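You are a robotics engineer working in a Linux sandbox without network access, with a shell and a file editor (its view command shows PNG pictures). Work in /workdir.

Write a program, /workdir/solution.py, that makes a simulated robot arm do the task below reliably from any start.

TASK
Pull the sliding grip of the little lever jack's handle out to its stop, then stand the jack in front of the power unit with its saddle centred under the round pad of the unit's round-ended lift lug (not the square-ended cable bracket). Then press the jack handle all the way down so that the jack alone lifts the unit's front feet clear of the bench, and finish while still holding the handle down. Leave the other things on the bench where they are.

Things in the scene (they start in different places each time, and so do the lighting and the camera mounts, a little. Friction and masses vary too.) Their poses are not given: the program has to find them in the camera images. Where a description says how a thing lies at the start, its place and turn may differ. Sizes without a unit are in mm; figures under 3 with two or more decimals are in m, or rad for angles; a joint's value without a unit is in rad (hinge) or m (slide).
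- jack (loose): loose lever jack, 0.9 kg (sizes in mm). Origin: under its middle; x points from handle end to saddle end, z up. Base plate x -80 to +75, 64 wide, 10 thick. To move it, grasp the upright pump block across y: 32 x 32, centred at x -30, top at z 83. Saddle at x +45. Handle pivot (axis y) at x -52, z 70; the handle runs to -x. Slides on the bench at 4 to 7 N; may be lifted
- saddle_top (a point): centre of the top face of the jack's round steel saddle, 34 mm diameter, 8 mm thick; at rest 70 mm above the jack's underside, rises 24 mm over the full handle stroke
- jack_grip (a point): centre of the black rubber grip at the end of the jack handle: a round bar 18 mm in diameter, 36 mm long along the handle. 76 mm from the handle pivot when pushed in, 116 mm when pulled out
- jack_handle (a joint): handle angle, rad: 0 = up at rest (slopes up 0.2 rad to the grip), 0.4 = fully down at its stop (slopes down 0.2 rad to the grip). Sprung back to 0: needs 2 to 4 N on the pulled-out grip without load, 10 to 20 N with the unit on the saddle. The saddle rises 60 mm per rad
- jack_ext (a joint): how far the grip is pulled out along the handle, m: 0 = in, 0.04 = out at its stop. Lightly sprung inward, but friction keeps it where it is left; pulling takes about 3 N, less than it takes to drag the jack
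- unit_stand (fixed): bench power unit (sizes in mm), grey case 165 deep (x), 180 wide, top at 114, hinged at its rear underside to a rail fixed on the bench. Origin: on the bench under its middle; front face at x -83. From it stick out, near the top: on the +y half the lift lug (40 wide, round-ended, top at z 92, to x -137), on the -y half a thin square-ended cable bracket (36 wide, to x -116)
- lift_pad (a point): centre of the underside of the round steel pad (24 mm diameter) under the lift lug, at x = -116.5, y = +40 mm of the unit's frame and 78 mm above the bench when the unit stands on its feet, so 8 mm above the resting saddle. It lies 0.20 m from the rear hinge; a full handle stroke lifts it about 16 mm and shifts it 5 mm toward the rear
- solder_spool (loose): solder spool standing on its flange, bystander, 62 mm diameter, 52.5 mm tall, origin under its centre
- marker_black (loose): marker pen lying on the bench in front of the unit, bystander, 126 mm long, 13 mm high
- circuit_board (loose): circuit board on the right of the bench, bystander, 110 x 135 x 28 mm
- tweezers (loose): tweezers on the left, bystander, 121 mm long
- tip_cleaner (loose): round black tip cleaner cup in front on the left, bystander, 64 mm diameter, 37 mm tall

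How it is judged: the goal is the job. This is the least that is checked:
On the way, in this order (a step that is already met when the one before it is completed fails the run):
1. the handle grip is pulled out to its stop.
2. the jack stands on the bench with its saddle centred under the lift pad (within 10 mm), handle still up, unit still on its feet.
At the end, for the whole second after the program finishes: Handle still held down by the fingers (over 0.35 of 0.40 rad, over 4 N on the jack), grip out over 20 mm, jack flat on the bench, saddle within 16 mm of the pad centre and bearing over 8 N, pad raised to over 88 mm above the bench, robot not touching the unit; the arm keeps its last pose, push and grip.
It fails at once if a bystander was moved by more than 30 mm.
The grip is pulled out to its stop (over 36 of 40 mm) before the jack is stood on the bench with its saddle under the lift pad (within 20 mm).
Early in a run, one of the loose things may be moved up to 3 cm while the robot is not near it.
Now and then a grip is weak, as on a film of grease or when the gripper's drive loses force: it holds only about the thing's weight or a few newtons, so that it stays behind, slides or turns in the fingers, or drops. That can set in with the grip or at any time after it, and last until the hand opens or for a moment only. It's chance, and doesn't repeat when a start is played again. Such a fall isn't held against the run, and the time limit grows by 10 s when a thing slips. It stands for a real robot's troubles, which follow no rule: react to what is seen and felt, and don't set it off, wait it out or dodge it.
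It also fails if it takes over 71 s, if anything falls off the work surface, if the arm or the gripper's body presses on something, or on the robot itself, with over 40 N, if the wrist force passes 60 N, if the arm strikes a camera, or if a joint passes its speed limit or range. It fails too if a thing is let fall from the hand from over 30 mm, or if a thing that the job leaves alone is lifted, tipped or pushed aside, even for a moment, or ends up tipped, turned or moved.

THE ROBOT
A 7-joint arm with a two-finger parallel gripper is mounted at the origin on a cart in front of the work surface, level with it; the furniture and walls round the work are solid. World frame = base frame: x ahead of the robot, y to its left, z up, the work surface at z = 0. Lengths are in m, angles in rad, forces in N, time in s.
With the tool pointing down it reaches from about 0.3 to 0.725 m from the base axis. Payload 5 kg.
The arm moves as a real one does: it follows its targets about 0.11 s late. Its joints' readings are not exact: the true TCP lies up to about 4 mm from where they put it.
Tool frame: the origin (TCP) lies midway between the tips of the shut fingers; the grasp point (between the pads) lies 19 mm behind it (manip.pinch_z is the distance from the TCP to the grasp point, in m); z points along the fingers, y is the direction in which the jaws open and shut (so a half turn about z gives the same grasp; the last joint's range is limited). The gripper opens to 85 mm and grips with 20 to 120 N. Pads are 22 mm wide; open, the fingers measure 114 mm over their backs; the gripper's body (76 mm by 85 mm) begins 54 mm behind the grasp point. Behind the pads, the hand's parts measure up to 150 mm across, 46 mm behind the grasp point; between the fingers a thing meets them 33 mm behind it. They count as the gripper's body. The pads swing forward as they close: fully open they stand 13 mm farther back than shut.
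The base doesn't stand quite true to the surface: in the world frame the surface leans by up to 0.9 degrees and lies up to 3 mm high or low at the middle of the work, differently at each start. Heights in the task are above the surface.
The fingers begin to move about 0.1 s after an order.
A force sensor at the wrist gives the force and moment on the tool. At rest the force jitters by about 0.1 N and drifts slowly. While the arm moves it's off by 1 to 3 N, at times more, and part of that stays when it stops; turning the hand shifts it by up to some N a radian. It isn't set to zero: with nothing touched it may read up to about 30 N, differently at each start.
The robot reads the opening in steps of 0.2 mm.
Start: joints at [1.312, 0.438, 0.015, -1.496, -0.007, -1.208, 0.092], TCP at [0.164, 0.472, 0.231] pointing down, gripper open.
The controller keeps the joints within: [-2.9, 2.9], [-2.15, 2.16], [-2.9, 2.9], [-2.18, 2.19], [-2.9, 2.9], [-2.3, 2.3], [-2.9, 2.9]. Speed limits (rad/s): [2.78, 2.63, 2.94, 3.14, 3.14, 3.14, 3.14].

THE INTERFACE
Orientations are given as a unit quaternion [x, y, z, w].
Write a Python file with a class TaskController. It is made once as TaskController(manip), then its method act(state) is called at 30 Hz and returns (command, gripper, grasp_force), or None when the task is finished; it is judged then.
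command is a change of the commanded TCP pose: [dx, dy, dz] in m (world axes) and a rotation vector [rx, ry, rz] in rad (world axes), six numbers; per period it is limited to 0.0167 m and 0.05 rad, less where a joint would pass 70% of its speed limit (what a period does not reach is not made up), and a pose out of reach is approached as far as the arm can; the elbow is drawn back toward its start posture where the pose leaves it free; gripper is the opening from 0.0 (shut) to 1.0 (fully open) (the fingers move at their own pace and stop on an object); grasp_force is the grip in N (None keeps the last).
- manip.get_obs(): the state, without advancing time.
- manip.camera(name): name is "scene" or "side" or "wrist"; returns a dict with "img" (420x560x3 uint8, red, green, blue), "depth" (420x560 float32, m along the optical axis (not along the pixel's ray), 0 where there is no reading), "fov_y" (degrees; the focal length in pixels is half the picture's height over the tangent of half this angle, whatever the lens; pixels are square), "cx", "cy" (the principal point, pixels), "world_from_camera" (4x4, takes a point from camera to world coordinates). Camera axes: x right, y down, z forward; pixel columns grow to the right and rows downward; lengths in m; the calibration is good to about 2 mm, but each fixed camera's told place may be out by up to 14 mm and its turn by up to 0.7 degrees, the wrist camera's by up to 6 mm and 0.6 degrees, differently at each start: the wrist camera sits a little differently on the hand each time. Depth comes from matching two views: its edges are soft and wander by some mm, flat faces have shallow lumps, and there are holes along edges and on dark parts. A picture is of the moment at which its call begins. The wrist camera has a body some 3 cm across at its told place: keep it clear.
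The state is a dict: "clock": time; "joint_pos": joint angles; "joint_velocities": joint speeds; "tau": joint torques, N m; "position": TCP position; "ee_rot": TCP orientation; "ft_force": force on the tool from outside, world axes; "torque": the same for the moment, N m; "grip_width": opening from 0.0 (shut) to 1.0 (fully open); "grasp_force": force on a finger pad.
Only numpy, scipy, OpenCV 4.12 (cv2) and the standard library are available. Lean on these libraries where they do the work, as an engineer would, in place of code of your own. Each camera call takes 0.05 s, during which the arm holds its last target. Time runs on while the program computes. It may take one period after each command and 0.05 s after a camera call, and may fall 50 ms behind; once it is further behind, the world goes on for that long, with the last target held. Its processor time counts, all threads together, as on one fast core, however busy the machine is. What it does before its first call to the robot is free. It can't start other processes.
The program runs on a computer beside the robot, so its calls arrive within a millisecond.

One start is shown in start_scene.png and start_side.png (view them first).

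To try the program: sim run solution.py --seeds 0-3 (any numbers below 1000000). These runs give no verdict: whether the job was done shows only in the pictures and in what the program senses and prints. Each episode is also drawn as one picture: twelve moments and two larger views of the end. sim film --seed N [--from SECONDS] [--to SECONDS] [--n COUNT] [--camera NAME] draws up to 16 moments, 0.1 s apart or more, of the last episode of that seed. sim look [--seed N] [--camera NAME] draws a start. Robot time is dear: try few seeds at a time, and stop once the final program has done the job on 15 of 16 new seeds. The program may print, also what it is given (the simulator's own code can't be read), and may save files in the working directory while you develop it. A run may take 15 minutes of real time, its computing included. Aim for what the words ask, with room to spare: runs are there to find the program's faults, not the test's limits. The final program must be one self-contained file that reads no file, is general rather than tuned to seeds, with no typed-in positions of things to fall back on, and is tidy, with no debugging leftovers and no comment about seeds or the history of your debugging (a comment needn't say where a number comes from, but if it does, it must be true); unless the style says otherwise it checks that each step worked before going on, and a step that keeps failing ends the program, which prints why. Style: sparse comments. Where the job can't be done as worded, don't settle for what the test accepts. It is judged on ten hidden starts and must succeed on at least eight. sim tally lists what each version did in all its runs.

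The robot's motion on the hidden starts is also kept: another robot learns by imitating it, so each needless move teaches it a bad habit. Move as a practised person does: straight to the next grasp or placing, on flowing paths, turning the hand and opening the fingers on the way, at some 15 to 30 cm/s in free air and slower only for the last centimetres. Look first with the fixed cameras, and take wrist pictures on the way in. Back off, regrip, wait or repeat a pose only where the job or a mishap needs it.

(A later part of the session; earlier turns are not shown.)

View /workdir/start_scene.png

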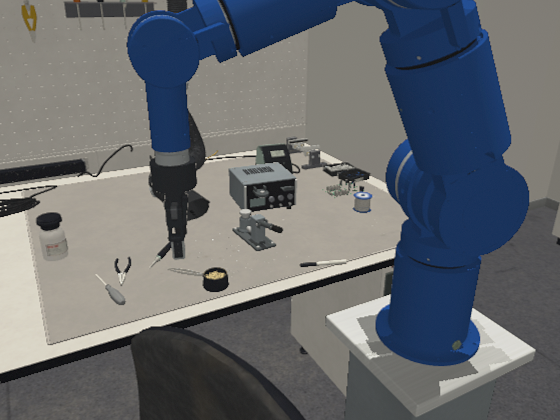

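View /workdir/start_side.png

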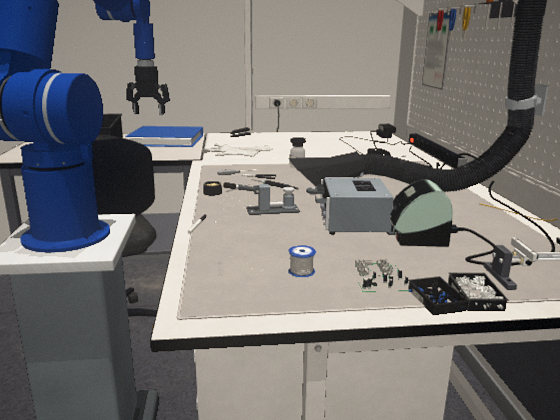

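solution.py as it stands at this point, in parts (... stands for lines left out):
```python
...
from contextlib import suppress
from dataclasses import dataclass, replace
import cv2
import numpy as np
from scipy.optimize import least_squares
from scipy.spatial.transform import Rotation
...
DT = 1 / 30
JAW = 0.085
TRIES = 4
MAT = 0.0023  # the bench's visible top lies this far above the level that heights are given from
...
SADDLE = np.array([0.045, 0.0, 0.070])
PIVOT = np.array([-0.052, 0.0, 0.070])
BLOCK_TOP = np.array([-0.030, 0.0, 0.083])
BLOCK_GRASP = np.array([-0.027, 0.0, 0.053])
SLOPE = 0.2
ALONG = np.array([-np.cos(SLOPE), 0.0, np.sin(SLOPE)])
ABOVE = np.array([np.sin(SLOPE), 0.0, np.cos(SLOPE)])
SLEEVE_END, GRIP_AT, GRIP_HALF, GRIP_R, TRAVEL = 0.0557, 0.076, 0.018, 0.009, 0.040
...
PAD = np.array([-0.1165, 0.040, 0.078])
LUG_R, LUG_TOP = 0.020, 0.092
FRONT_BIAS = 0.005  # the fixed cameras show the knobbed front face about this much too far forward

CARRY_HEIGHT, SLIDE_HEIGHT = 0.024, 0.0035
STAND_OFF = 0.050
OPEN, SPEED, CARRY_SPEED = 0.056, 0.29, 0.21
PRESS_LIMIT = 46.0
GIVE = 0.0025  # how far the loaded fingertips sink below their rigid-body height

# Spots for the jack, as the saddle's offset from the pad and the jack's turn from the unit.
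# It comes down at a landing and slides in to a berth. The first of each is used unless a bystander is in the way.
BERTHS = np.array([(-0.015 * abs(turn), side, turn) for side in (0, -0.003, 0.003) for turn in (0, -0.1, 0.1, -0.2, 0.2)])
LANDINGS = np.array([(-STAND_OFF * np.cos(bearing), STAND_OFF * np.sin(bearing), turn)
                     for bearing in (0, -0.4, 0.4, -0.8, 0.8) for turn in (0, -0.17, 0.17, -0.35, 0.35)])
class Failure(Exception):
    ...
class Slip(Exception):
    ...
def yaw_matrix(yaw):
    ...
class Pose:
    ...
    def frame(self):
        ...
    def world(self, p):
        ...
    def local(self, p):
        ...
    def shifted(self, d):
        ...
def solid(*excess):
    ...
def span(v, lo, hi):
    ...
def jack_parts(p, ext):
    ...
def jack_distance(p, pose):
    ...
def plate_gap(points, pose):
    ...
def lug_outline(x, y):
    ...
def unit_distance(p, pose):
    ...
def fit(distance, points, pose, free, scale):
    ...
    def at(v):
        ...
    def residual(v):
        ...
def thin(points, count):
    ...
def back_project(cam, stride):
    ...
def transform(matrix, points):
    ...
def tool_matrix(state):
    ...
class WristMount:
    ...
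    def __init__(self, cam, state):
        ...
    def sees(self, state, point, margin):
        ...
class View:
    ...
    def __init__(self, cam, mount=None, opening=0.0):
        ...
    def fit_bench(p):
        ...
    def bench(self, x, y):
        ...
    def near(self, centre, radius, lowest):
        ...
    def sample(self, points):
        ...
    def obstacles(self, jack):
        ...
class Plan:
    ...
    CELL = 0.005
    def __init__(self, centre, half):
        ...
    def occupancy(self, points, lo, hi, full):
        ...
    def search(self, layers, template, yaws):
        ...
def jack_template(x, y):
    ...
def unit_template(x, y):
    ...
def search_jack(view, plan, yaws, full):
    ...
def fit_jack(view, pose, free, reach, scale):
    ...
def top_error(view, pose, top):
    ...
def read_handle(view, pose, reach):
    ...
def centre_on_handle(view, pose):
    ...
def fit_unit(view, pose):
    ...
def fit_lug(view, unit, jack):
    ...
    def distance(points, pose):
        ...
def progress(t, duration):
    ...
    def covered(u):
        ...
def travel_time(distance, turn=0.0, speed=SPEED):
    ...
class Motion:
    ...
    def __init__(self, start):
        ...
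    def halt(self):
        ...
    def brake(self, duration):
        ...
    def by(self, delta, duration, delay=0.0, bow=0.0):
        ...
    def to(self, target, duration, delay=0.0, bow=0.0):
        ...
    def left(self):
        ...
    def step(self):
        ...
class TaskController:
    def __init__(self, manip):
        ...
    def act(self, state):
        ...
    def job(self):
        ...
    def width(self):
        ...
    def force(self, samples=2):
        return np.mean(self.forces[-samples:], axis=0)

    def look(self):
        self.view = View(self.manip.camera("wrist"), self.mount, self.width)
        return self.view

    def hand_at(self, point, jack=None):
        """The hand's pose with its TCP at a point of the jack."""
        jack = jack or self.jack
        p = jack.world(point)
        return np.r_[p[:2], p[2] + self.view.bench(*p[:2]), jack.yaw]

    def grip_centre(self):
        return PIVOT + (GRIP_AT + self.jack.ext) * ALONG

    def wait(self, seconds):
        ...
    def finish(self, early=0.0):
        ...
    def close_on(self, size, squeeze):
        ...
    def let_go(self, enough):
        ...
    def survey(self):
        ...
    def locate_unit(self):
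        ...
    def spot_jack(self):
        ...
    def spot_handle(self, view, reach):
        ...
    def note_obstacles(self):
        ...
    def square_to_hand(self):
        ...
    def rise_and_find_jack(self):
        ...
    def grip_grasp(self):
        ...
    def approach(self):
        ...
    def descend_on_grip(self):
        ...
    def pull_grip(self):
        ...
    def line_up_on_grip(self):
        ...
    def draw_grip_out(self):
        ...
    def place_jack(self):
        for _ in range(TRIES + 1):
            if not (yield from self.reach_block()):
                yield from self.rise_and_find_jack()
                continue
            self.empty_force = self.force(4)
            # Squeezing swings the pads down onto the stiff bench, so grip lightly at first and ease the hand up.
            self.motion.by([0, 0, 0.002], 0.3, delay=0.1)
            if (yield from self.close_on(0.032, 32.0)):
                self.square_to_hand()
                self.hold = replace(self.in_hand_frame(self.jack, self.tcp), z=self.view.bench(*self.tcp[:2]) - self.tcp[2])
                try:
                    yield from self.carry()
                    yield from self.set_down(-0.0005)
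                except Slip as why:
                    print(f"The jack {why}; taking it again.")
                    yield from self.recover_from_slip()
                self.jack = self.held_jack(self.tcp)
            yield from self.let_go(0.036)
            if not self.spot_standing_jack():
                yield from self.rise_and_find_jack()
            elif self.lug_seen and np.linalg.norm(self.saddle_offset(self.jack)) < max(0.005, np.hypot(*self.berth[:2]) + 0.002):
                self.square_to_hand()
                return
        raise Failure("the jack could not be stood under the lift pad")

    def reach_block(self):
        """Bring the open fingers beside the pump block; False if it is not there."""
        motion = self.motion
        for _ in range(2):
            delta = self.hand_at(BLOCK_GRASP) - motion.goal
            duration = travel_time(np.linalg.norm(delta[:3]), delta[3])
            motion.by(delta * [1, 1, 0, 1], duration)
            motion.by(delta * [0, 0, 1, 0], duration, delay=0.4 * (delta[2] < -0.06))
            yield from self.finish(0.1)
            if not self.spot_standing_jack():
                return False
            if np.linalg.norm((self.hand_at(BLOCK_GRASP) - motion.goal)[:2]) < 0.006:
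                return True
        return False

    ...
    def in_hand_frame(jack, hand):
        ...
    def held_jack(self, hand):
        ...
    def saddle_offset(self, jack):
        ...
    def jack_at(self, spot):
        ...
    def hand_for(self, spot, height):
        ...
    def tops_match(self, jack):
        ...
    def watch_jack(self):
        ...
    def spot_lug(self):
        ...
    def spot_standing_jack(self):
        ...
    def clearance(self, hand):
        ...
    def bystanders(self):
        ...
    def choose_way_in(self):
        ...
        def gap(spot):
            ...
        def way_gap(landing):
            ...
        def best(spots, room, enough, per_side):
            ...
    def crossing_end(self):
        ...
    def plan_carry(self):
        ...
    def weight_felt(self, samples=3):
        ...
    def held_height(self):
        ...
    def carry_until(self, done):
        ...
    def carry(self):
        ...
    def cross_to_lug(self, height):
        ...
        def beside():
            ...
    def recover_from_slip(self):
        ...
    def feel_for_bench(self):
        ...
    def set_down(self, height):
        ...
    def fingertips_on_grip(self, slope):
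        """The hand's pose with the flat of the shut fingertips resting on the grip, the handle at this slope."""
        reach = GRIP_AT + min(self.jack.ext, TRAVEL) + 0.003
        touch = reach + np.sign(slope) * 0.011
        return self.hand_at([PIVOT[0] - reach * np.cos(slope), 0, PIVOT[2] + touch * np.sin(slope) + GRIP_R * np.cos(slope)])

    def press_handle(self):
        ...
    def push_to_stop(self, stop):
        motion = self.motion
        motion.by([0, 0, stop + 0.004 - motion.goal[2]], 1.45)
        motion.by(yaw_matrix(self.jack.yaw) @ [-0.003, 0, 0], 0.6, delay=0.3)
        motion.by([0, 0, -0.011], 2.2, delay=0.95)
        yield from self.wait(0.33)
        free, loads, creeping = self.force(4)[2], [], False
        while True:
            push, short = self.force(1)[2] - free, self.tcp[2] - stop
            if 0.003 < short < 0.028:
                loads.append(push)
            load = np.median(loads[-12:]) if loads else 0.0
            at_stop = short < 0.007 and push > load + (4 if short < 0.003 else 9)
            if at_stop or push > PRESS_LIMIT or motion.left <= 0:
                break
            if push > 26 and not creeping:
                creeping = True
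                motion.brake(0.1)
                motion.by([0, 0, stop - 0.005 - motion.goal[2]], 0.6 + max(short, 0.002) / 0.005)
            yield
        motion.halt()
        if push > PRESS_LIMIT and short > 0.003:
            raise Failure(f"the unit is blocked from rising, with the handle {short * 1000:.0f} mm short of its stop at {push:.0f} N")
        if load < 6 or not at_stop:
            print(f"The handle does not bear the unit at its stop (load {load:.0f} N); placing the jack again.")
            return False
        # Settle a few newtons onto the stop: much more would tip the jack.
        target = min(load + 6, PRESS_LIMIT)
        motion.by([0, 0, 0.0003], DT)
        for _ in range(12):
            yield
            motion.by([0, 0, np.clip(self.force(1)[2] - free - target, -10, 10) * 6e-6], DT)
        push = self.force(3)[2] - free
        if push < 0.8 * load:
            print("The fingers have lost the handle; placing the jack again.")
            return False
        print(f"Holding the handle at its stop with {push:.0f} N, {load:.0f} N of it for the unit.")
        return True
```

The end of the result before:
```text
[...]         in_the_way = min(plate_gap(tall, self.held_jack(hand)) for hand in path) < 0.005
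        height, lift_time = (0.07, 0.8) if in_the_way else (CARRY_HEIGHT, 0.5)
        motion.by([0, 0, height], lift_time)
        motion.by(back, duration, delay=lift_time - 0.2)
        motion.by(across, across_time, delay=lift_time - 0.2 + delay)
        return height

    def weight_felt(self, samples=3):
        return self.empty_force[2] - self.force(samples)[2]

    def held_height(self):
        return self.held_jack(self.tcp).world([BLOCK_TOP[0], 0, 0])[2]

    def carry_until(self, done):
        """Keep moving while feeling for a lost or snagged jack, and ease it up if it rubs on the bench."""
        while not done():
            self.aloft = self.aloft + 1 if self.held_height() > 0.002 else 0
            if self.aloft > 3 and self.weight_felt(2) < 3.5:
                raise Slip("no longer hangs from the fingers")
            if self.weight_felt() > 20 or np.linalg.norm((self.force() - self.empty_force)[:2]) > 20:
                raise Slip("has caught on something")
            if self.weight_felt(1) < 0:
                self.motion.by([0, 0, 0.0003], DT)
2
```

```bash
cd /workdir; python3 - <<'E'
s=open('solution.py').read()
def R(a,b):
    global s
    assert s.count(a)==1,a
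    s=s.replace(a,b)
R('''    def hand_at(self, point, jack=None):
        """The hand's pose with its TCP at a point of the jack."""
        jack = jack or self.jack
        p = jack.world(point)
        return np.r_[p[:2], p[2] + self.view.bench(*p[:2]), jack.yaw]''','''    def hand_at(self, point):
        """The hand's pose with its TCP at a point of the jack."""
        p = self.jack.world(point)
        return np.r_[p[:2], p[2] + self.view.bench(*p[:2]), self.jack.yaw]''')
R("# how far the loaded fingertips sink below their rigid-body height","# at the handle's stop the TCP sits this much lower than rigid geometry says")
R('''            if not self.spot_standing_jack():
                yield from self.rise_and_find_jack()
            elif self.lug_seen and np.linalg.norm(self.saddle_offset(self.jack)) < max(0.005, np.hypot(*self.berth[:2]) + 0.002):''','''            allowed = max(0.005, np.hypot(*self.berth[:2]) + 0.003)
            if not self.spot_standing_jack():
                yield from self.rise_and_find_jack()
            elif self.lug_seen and np.linalg.norm(self.saddle_offset(self.jack)) < allowed:''')
R('''        return self.hand_at([PIVOT[0] - reach * np.cos(slope), 0, PIVOT[2] + touch * np.sin(slope) + GRIP_R * np.cos(slope)])''','''        return self.hand_at(PIVOT + [-reach * np.cos(slope), 0, touch * np.sin(slope) + GRIP_R * np.cos(slope)])''')
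R('''        print(f"Holding the handle at its stop with {push:.0f} N, {load:.0f} N of it for the unit.")''','''        off = np.linalg.norm(self.saddle_offset(self.jack)) * 1000
        print(f"Holding the handle at its stop with {push:.0f} N (load {load:.0f} N), saddle {off:.0f} mm off centre.")''')
open('solution.py','w').write(s)
E
awk 'length>125' solution.py; sed -n '/def carry(self/,$p' solution.py; sim run solution.py --seeds 100-107
```

```text
            raise Failure(f"the unit is blocked from rising, with the handle {short * 1000:.0f} mm short of its stop at {push:.0f} N")
    def carry(self):
        """Bring the held jack's saddle under the pad, just clear of the bench."""
        motion, started = self.motion, self.motion.time
        far = np.linalg.norm(self.saddle_offset(self.jack)) > STAND_OFF + 0.01
        if far:
            height = self.plan_carry()
        else:
            self.choose_way_in()
            motion.by([0, 0, SLIDE_HEIGHT - 0.001], 0.3)
        self.aloft = 0
        while motion.time < started + 0.4 and self.held_height() < 0.0004:
            yield
        self.squeeze = 70.0
        yield from self.carry_until(lambda: motion.time > started + 0.45)
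        self.watch_jack()
        if far:
            yield from self.cross_to_lug(height)
        way = self.hand_for(self.berth, SLIDE_HEIGHT) - motion.goal
        motion.by(way, max(0.6 + 12 * np.linalg.norm(way[:2]), 0.6 + 2.5 * abs(way[3])))
        for left in (0.8, 0.45):
            if motion.left > left:
                yield from self.carry_until(lambda: motion.left <= left)
                self.watch_jack()
                motion.to(self.hand_for(self.berth, SLIDE_HEIGHT), 0.45)
        yield from self.carry_until(lambda: motion.left <= 0.2)

    def cross_to_lug(self, height):
        motion = self.motion

        def beside():
            return abs(self.saddle_offset(self.held_jack(self.tcp))[1])

        while motion.left > 0.35:
            due, was_far = motion.time + 1.0, beside() > 0.11
            yield from self.carry_until(lambda: motion.time > due or motion.left <= 0.35 or was_far and beside() < 0.09)
            self.watch_jack()
            if motion.left > 0.35:
                motion.to(self.hand_for(self.crossing_end(), height), motion.left)
        landing, tight = self.choose_way_in()
        way = self.hand_for(landing, SLIDE_HEIGHT) - motion.goal
        duration = 0.5 + 4 * np.linalg.norm(way[:2]) + abs(way[3])
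        motion.by(way * [1, 1, 0, 1], duration)
        motion.by(way * [0, 0, 1, 0], 0.45 + 8 * height, delay=tight * (duration - 0.3))
        yield from self.carry_until(lambda: motion.left <= 0.25)

    def recover_from_slip(self):
        motion = self.motion
        dropped = self.weight_felt(2) < 3.5
        if dropped:
            self.opening = OPEN
        # The arm runs behind its target, so send it back to where it is before it drags the jack over.
        motion.halt()
        motion.to(np.r_[self.tcp[:2], max(self.tcp[2] + 0.001, motion.now[2]), self.tcp[3]], 3 * DT if dropped else 0.25)
        yield from self.finish(-0.25)
        if not dropped and self.weight_felt() > 3.5:
            with suppress(Slip):
                self.watch_jack()
            if self.hold_known:
                yield from self.set_down(0.001)
            else:
                yield from self.feel_for_bench()
        yield from self.let_go(OPEN - 0.004)

    def feel_for_bench(self):
        motion = self.motion
        while self.weight_felt(1) > 4.5 and self.tcp[2] - self.view.bench(*self.tcp[:2]) > BLOCK_GRASP[2] + 0.002:
            motion.by([0, 0, -0.008 * DT], DT)
            yield
        motion.by([0, 0, 0.001], DT)

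    def set_down(self, height):
        """Lower the jack to the bench. The contact is very stiff, so the hand is not sent on below this height."""
        motion = self.motion
        drop = max(0.0, self.held_jack(motion.goal).world([BLOCK_TOP[0], 0, 0])[2] - height)
        motion.by([0, 0, -drop], 0.45 + 25 * drop)
        while motion.left > -0.5 and (motion.left > 0.15 or self.held_height() > height + 0.002):
            if self.weight_felt(1) < 3.5:
                motion.halt()
                motion.by([0, 0, -0.13 * motion.velocity[2]], DT)
                return
            yield

    # -- Pressing --

    def fingertips_on_grip(self, slope):
        """The hand's pose with the flat of the shut fingertips resting on the grip, the handle at this slope."""
        reach = GRIP_AT + min(self.jack.ext, TRAVEL) + 0.003
        touch = reach + np.sign(slope) * 0.011
        return self.hand_at(PIVOT + [-reach * np.cos(slope), 0, touch * np.sin(slope) + GRIP_R * np.cos(slope)])

    def press_handle(self):
        """Press the grip down with the shut fingertips; True once it is held at its stop under the unit's load."""
        motion = self.motion
        over = self.fingertips_on_grip(SLOPE) + [0, 0, 0.015, 0]
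        motion.by([0, 0, over[2] - motion.goal[2]], 0.7)
        motion.to(over, 1.05, delay=0.05)
        while motion.left > 0 and self.tcp[2] < over[2] - 0.015:
            yield
        self.opening, self.squeeze = 0.0, 60.0
        yield from self.finish(0.2)
        if self.spot_handle(self.look(), 0.012) and self.jack.ext < TRAVEL - 0.008:
            print("The grip has slid back in.")
            return False
        motion.to(self.fingertips_on_grip(SLOPE)[:2], 0.3)
        yield from self.finish(0.25)
        held = yield from self.push_to_stop(self.fingertips_on_grip(-SLOPE)[2] - GIVE)
        if not held:
            motion.to(over, 0.9)
            yield from self.finish()
        return held

    def push_to_stop(self, stop):
        motion = self.motion
        motion.by([0, 0, stop + 0.004 - motion.goal[2]], 1.45)
        motion.by(yaw_matrix(self.jack.yaw) @ [-0.003, 0, 0], 0.6, delay=0.3)
        motion.by([0, 0, -0.011], 2.2, delay=0.95)
        yield from self.wait(0.33)
        free, loads, creeping = self.force(4)[2], [], False
        while True:
            push, short = self.force(1)[2] - free, self.tcp[2] - stop
            if 0.003 < short < 0.028:
                loads.append(push)
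            load = np.median(loads[-12:]) if loads else 0.0
            at_stop = short < 0.007 and push > load + (4 if short < 0.003 else 9)
            if at_stop or push > PRESS_LIMIT or motion.left <= 0:
                break
            if push > 26 and not creeping:
                creeping = True
                motion.brake(0.1)
                motion.by([0, 0, stop - 0.005 - motion.goal[2]], 0.6 + max(short, 0.002) / 0.005)
            yield
        motion.halt()
        if push > PRESS_LIMIT and short > 0.003:
            raise Failure(f"the unit is blocked from rising, with the handle {short * 1000:.0f} mm short of its stop at {push:.0f} N")
        if load < 6 or not at_stop:
            print(f"The handle does not bear the unit at its stop (load {load:.0f} N); placing the jack again.")
            return False
        # Settle a few newtons onto the stop: much more would tip the jack.
        target = min(load + 6, PRESS_LIMIT)
        motion.by([0, 0, 0.0003], DT)
        for _ in range(12):
            yield
            motion.by([0, 0, np.clip(self.force(1)[2] - free - target, -10, 10) * 6e-6], DT)
        push = self.force(3)[2] - free
        if push < 0.8 * load:
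            print("The fingers have lost the handle; placing the jack again.")
            return False
        off = np.linalg.norm(self.saddle_offset(self.jack)) * 1000
        print(f"Holding the handle at its stop with {push:.0f} N (load {load:.0f} N), saddle {off:.0f} mm off centre.")
        return True
seed 100: ran (18.17 s, 0.28 s of it while the program computed)
  peaks (forces smoothed over 0.04 s; joint_speed as a share of its limit): {'wrist_N': 27.63, 'joint_speed': 0.33}
  printed:
    Holding the handle at its stop with 27 N (load 18 N), saddle 0 mm off centre.
seed 101: ran (17.94 s, 0.28 s of it while the program computed)
  peaks (forces smoothed over 0.04 s; joint_speed as a share of its limit): {'wrist_N': 31.25, 'joint_speed': 0.28}
  printed:
    Holding the handle at its stop with 29 N (load 18 N), saddle 2 mm off centre.
seed 102: ran (16.42 s, 0.28 s of it while the program computed)
  peaks (forces smoothed over 0.04 s; joint_speed as a share of its limit): {'wrist_N': 27.4, 'joint_speed': 0.28}
  printed:
    Holding the handle at its stop with 26 N (load 18 N), saddle 2 mm off centre.
seed 103: ran (16.12 s, 0.28 s of it while the program computed)
  peaks (forces smoothed over 0.04 s; joint_speed as a share of its limit): {'wrist_N': 26.57, 'joint_speed': 0.26}
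  printed:
    Holding the handle at its stop with 26 N (load 18 N), saddle 3 mm off centre.
seed 104: ran (16.52 s, 0.27 s of it while the program computed)
  peaks (forces smoothed over 0.04 s; joint_speed as a share of its limit): {'wrist_N': 24.54, 'joint_speed': 0.27}
  printed:
    Holding the handle at its stop with 24 N (load 16 N), saddle 0 mm off centre.
seed 105: ran (17.39 s, 0.26 s of it while the program computed)
  peaks (forces smoothed over 0.04 s; joint_speed as a share of its limit): {'wrist_N': 28.01, 'joint_speed': 0.27}
  printed:
    Holding the handle at its stop with 28 N (load 18 N), saddle 1 mm off centre.
seed 106: ran (16.57 s, 0.28 s of it while the program computed)
  peaks (forces smoothed over 0.04 s; joint_speed as a share of its limit): {'wrist_N': 24.16, 'joint_speed': 0.28}
  printed:
    Holding the handle at its stop with 23 N (load 16 N), saddle 2 mm off centre.
seed 107: ran (17.14 s, 0.29 s of it while the program computed)
  peaks (forces smoothed over 0.04 s; joint_speed as a share of its limit): {'wrist_N': 26.19, 'joint_speed': 0.29}
  printed:
    Holding the handle at its stop with 26 N (load 17 N), saddle 1 mm off centre.
seed 100 drawn, picture: /workdir/pics/film_55_100.png
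seed 101 drawn, picture: /workdir/pics/film_55_101.png
seed 102 drawn, picture: /workdir/pics/film_55_102.png
seed 103 drawn, picture: /workdir/pics/film_55_103.png
seed 104 drawn, picture: /workdir/pics/film_55_104.png
seed 105 drawn, picture: /workdir/pics/film_55_105.png
seed 106 drawn, picture: /workdir/pics/film_55_106.png
seed 107 drawn, picture: /workdir/pics/film_55_107.png
8 run
```

```bash
cd /workdir; sim run solution.py --seeds 108-115 | grep -v drawn; python3 - <<'E'
import cv2,glob,numpy as np
T=[];W=[]
for s in range(100,116):
    im=cv2.imread(sorted(glob.glob(f'/workdir/pics/film_*_{s}.png'))[-1])
    t=cv2.resize(im[675+150:675+340,600+150:600+480],None,fx=1.5,fy=1.5);cv2.putText(t,str(s),(5,25),0,.8,(0,255,255),2);T.append(t)
    w=np.hstack([im[60:165,50:220],im[450+60:450+165,950:1120]]);w=cv2.resize(w,None,fx=1.45,fy=1.45);cv2.putText(w,str(s),(5,20),0,.6,(0,255,255),2);W.append(w)
for n,L in(('a',T),('b',W)): cv2.imwrite(f'/workdir/pics/{n}.png',np.vstack([np.hstack(L[i:i+4]) for i in range(0,16,4)]))
E
```

View /workdir/pics/a.png

View /workdir/pics/b.png

```text
seed 108: ran (16.3 s, 0.27 s of it while the program computed)
  peaks (forces smoothed over 0.04 s; joint_speed as a share of its limit): {'wrist_N': 50.74, 'joint_speed': 0.33}
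  printed:
    Giving up: the unit is blocked from rising, with the handle 15 mm short of its stop at 50 N.
seed 109: ran (14.45 s, 0.27 s of it while the program computed)
  peaks (forces smoothed over 0.04 s; joint_speed as a share of its limit): {'wrist_N': 46.18, 'joint_speed': 0.26}
  printed:
    Giving up: the unit is blocked from rising, with the handle 9 mm short of its stop at 46 N.
seed 110: ran (16.42 s, 0.28 s of it while the program computed)
  peaks (forces smoothed over 0.04 s; joint_speed as a share of its limit): {'wrist_N': 25.27, 'joint_speed': 0.27}
  printed:
    Holding the handle at its stop with 24 N (load 17 N), saddle 2 mm off centre.
seed 111: ran (16.32 s, 0.28 s of it while the program computed)
  peaks (forces smoothed over 0.04 s; joint_speed as a share of its limit): {'wrist_N': 26.58, 'joint_speed': 0.29}
  printed:
    Holding the handle at its stop with 25 N (load 19 N), saddle 3 mm off centre.
seed 112: ran (16.46 s, 0.29 s of it while the program computed)
  peaks (forces smoothed over 0.04 s; joint_speed as a share of its limit): {'wrist_N': 24.42, 'joint_speed': 0.23}
  printed:
    Holding the handle at its stop with 23 N (load 16 N), saddle 3 mm off centre.
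seed 113: ran (16.67 s, 0.29 s of it while the program computed)
  peaks (forces smoothed over 0.04 s; joint_speed as a share of its limit): {'wrist_N': 28.94, 'joint_speed': 0.34}
  printed:
    Holding the handle at its stop with 27 N (load 20 N), saddle 3 mm off centre.
seed 114: ran (16.68 s, 0.27 s of it while the program computed)
  peaks (forces smoothed over 0.04 s; joint_speed as a share of its limit): {'wrist_N': 24.67, 'joint_speed': 0.27}
  printed:
    Holding the handle at its stop with 24 N (load 16 N), saddle 2 mm off centre.
seed 115: ran (17.47 s, 0.28 s of it while the program computed)
  peaks (forces smoothed over 0.04 s; joint_speed as a share of its limit): {'wrist_N': 27.06, 'joint_speed': 0.29}
  printed:
    Holding the handle at its stop with 26 N (load 19 N), saddle 3 mm off centre.
8 run
```

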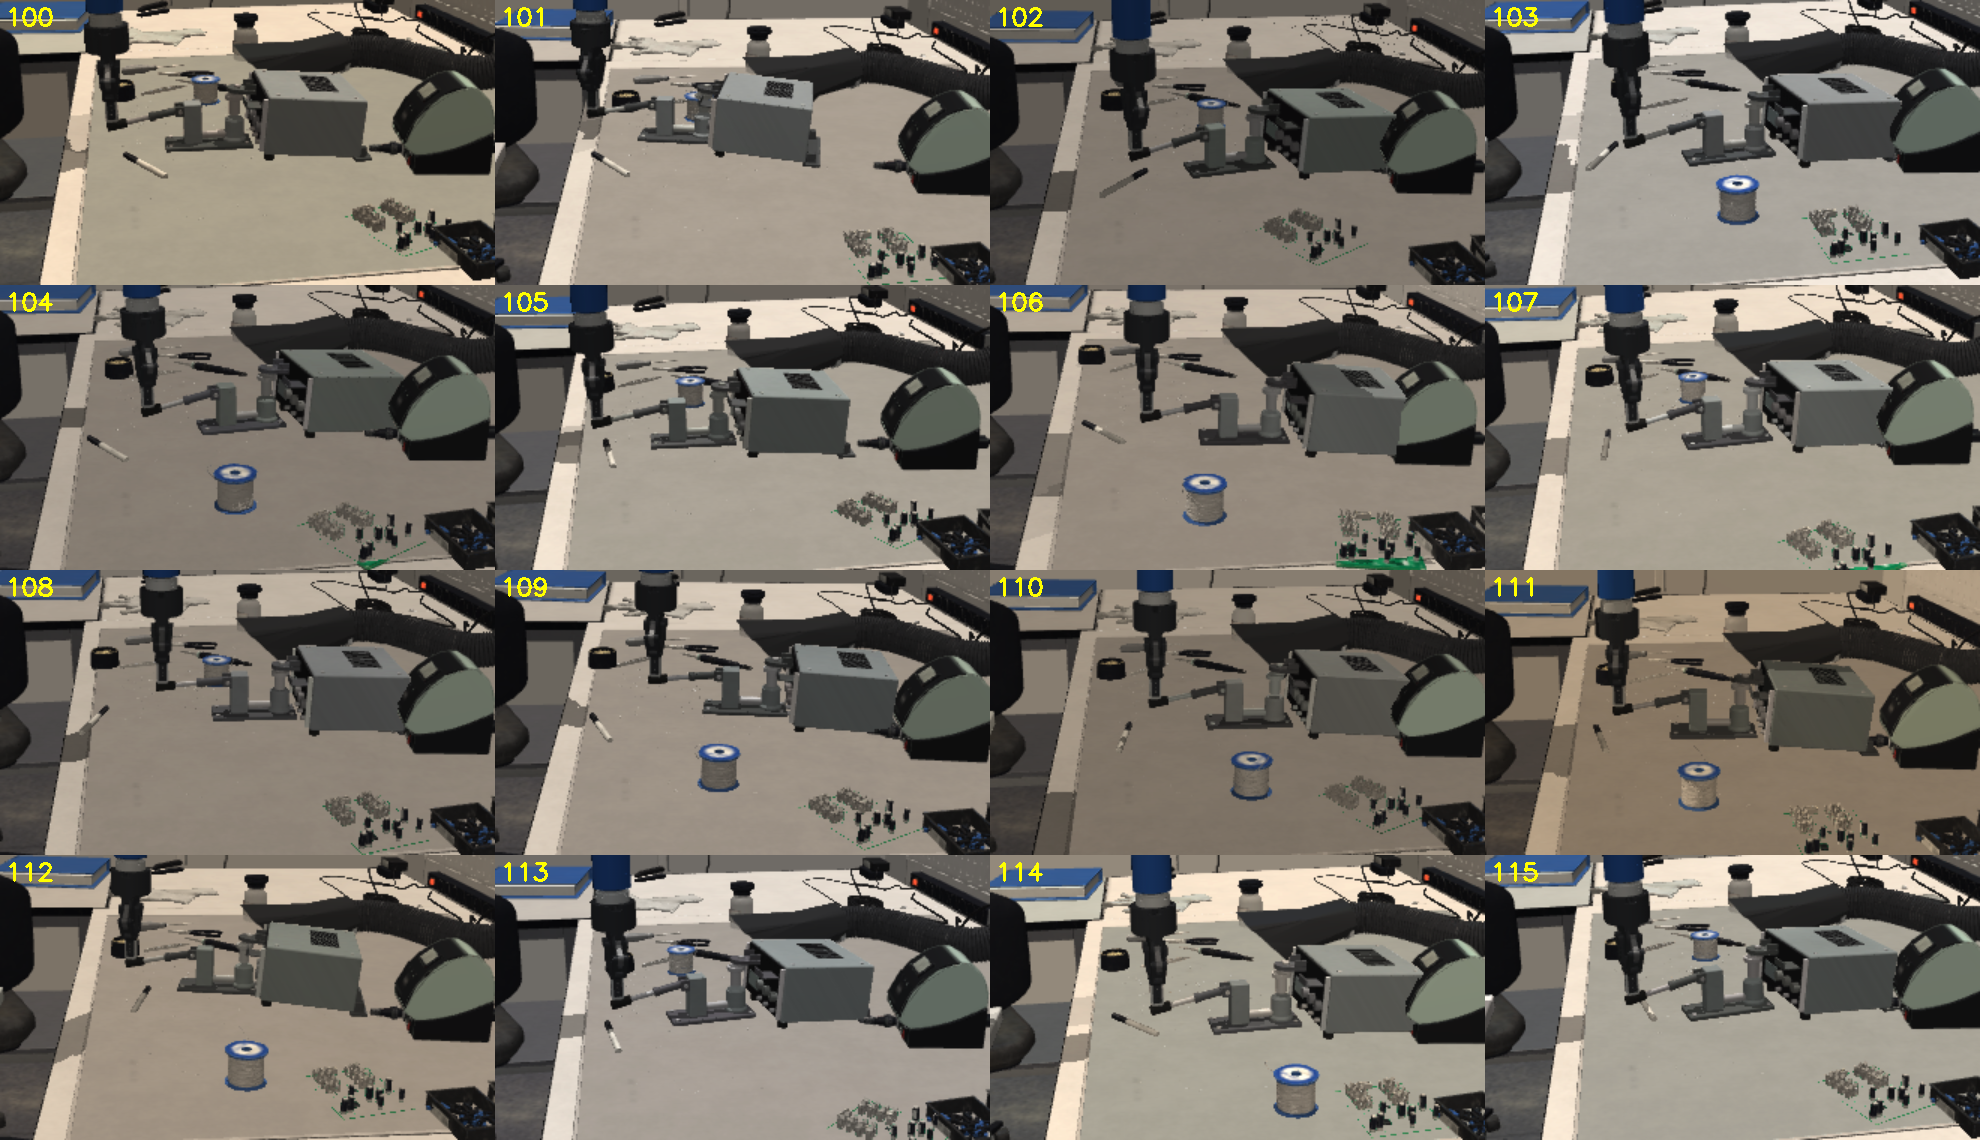

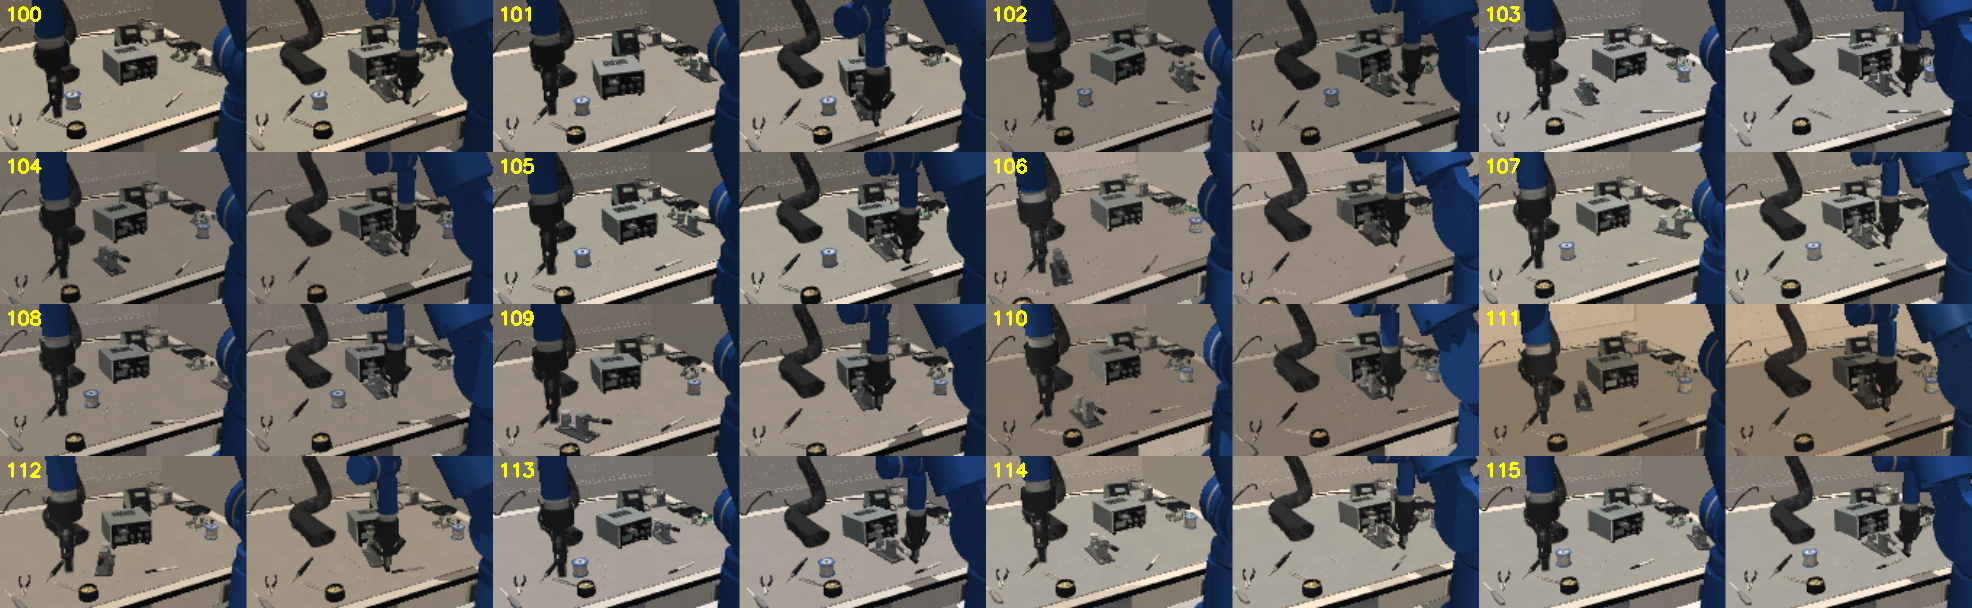

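```bash
cd /workdir; cat > probe3.py <<'E'
import pickle
class TaskController:
    def __init__(s,m): s.m=m
    def act(s,st):
        k=f"{st['ft_force'][2]:.2f}";print('key',k)
        pickle.dump([s.m.camera(n) for n in('side','side','side','scene','scene')],open(f'/workdir/data/q_{k}.pkl','wb'))
E
sim run probe3.py --seeds 4,108,109,5,10,13,102,106,110,114,107,103 | grep 'seed\|key' | paste - - | awk '{print $2,$NF}' | tr -d : > keys.txt; cat > t8.py <<'E'
from t1 import *
T=[]
for l in open('keys.txt'):
    sd,k=l.split();C=pickle.load(open(f'data/q_{k}.pkl','rb'));V=[View(c) for c in C];plan=Plan((.6,0),.55)
    pts=np.concatenate([V[0].points,V[3].points])
    u0=plan.search([plan.occupancy(pts,.107,.121,.5),plan.occupancy(pts,-.01,.05,1)],unit_template,np.radians(np.arange(-48,49,8)))[1]
    im=np.full((420,480,3),255,np.uint8)
    for c,v,col in zip(C,V,[(0,0,0)]*3+[(255,80,0)]*2):
        u=fit_unit(v,u0);P,_=viz.cloud(c);P[:,2]-=v.bench(P[:,0],P[:,1]);q=u.local(P);q=q[(q[:,2]>.018)&(q[:,2]<.2)&(abs(q[:,1]+.04)<.159)&(abs(q[:,0]-.12)<.139)]
        im[((.26-q[:,0])*1500).astype(int),((.12-q[:,1])*1500).astype(int)]=col
    cv2.rectangle(im,(45,int(.177*1500)),(315,500),(0,160,0),2);cv2.putText(im,sd+f(u)[:20],(5,20),0,.7,(0,0,255),2);T.append(im)
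cv2.imwrite('pics/a.png',np.vstack([np.hstack(T[i:i+4]) for i in range(0,len(T),4)]))
E
python3 t8.py
```

View /workdir/pics/a.png

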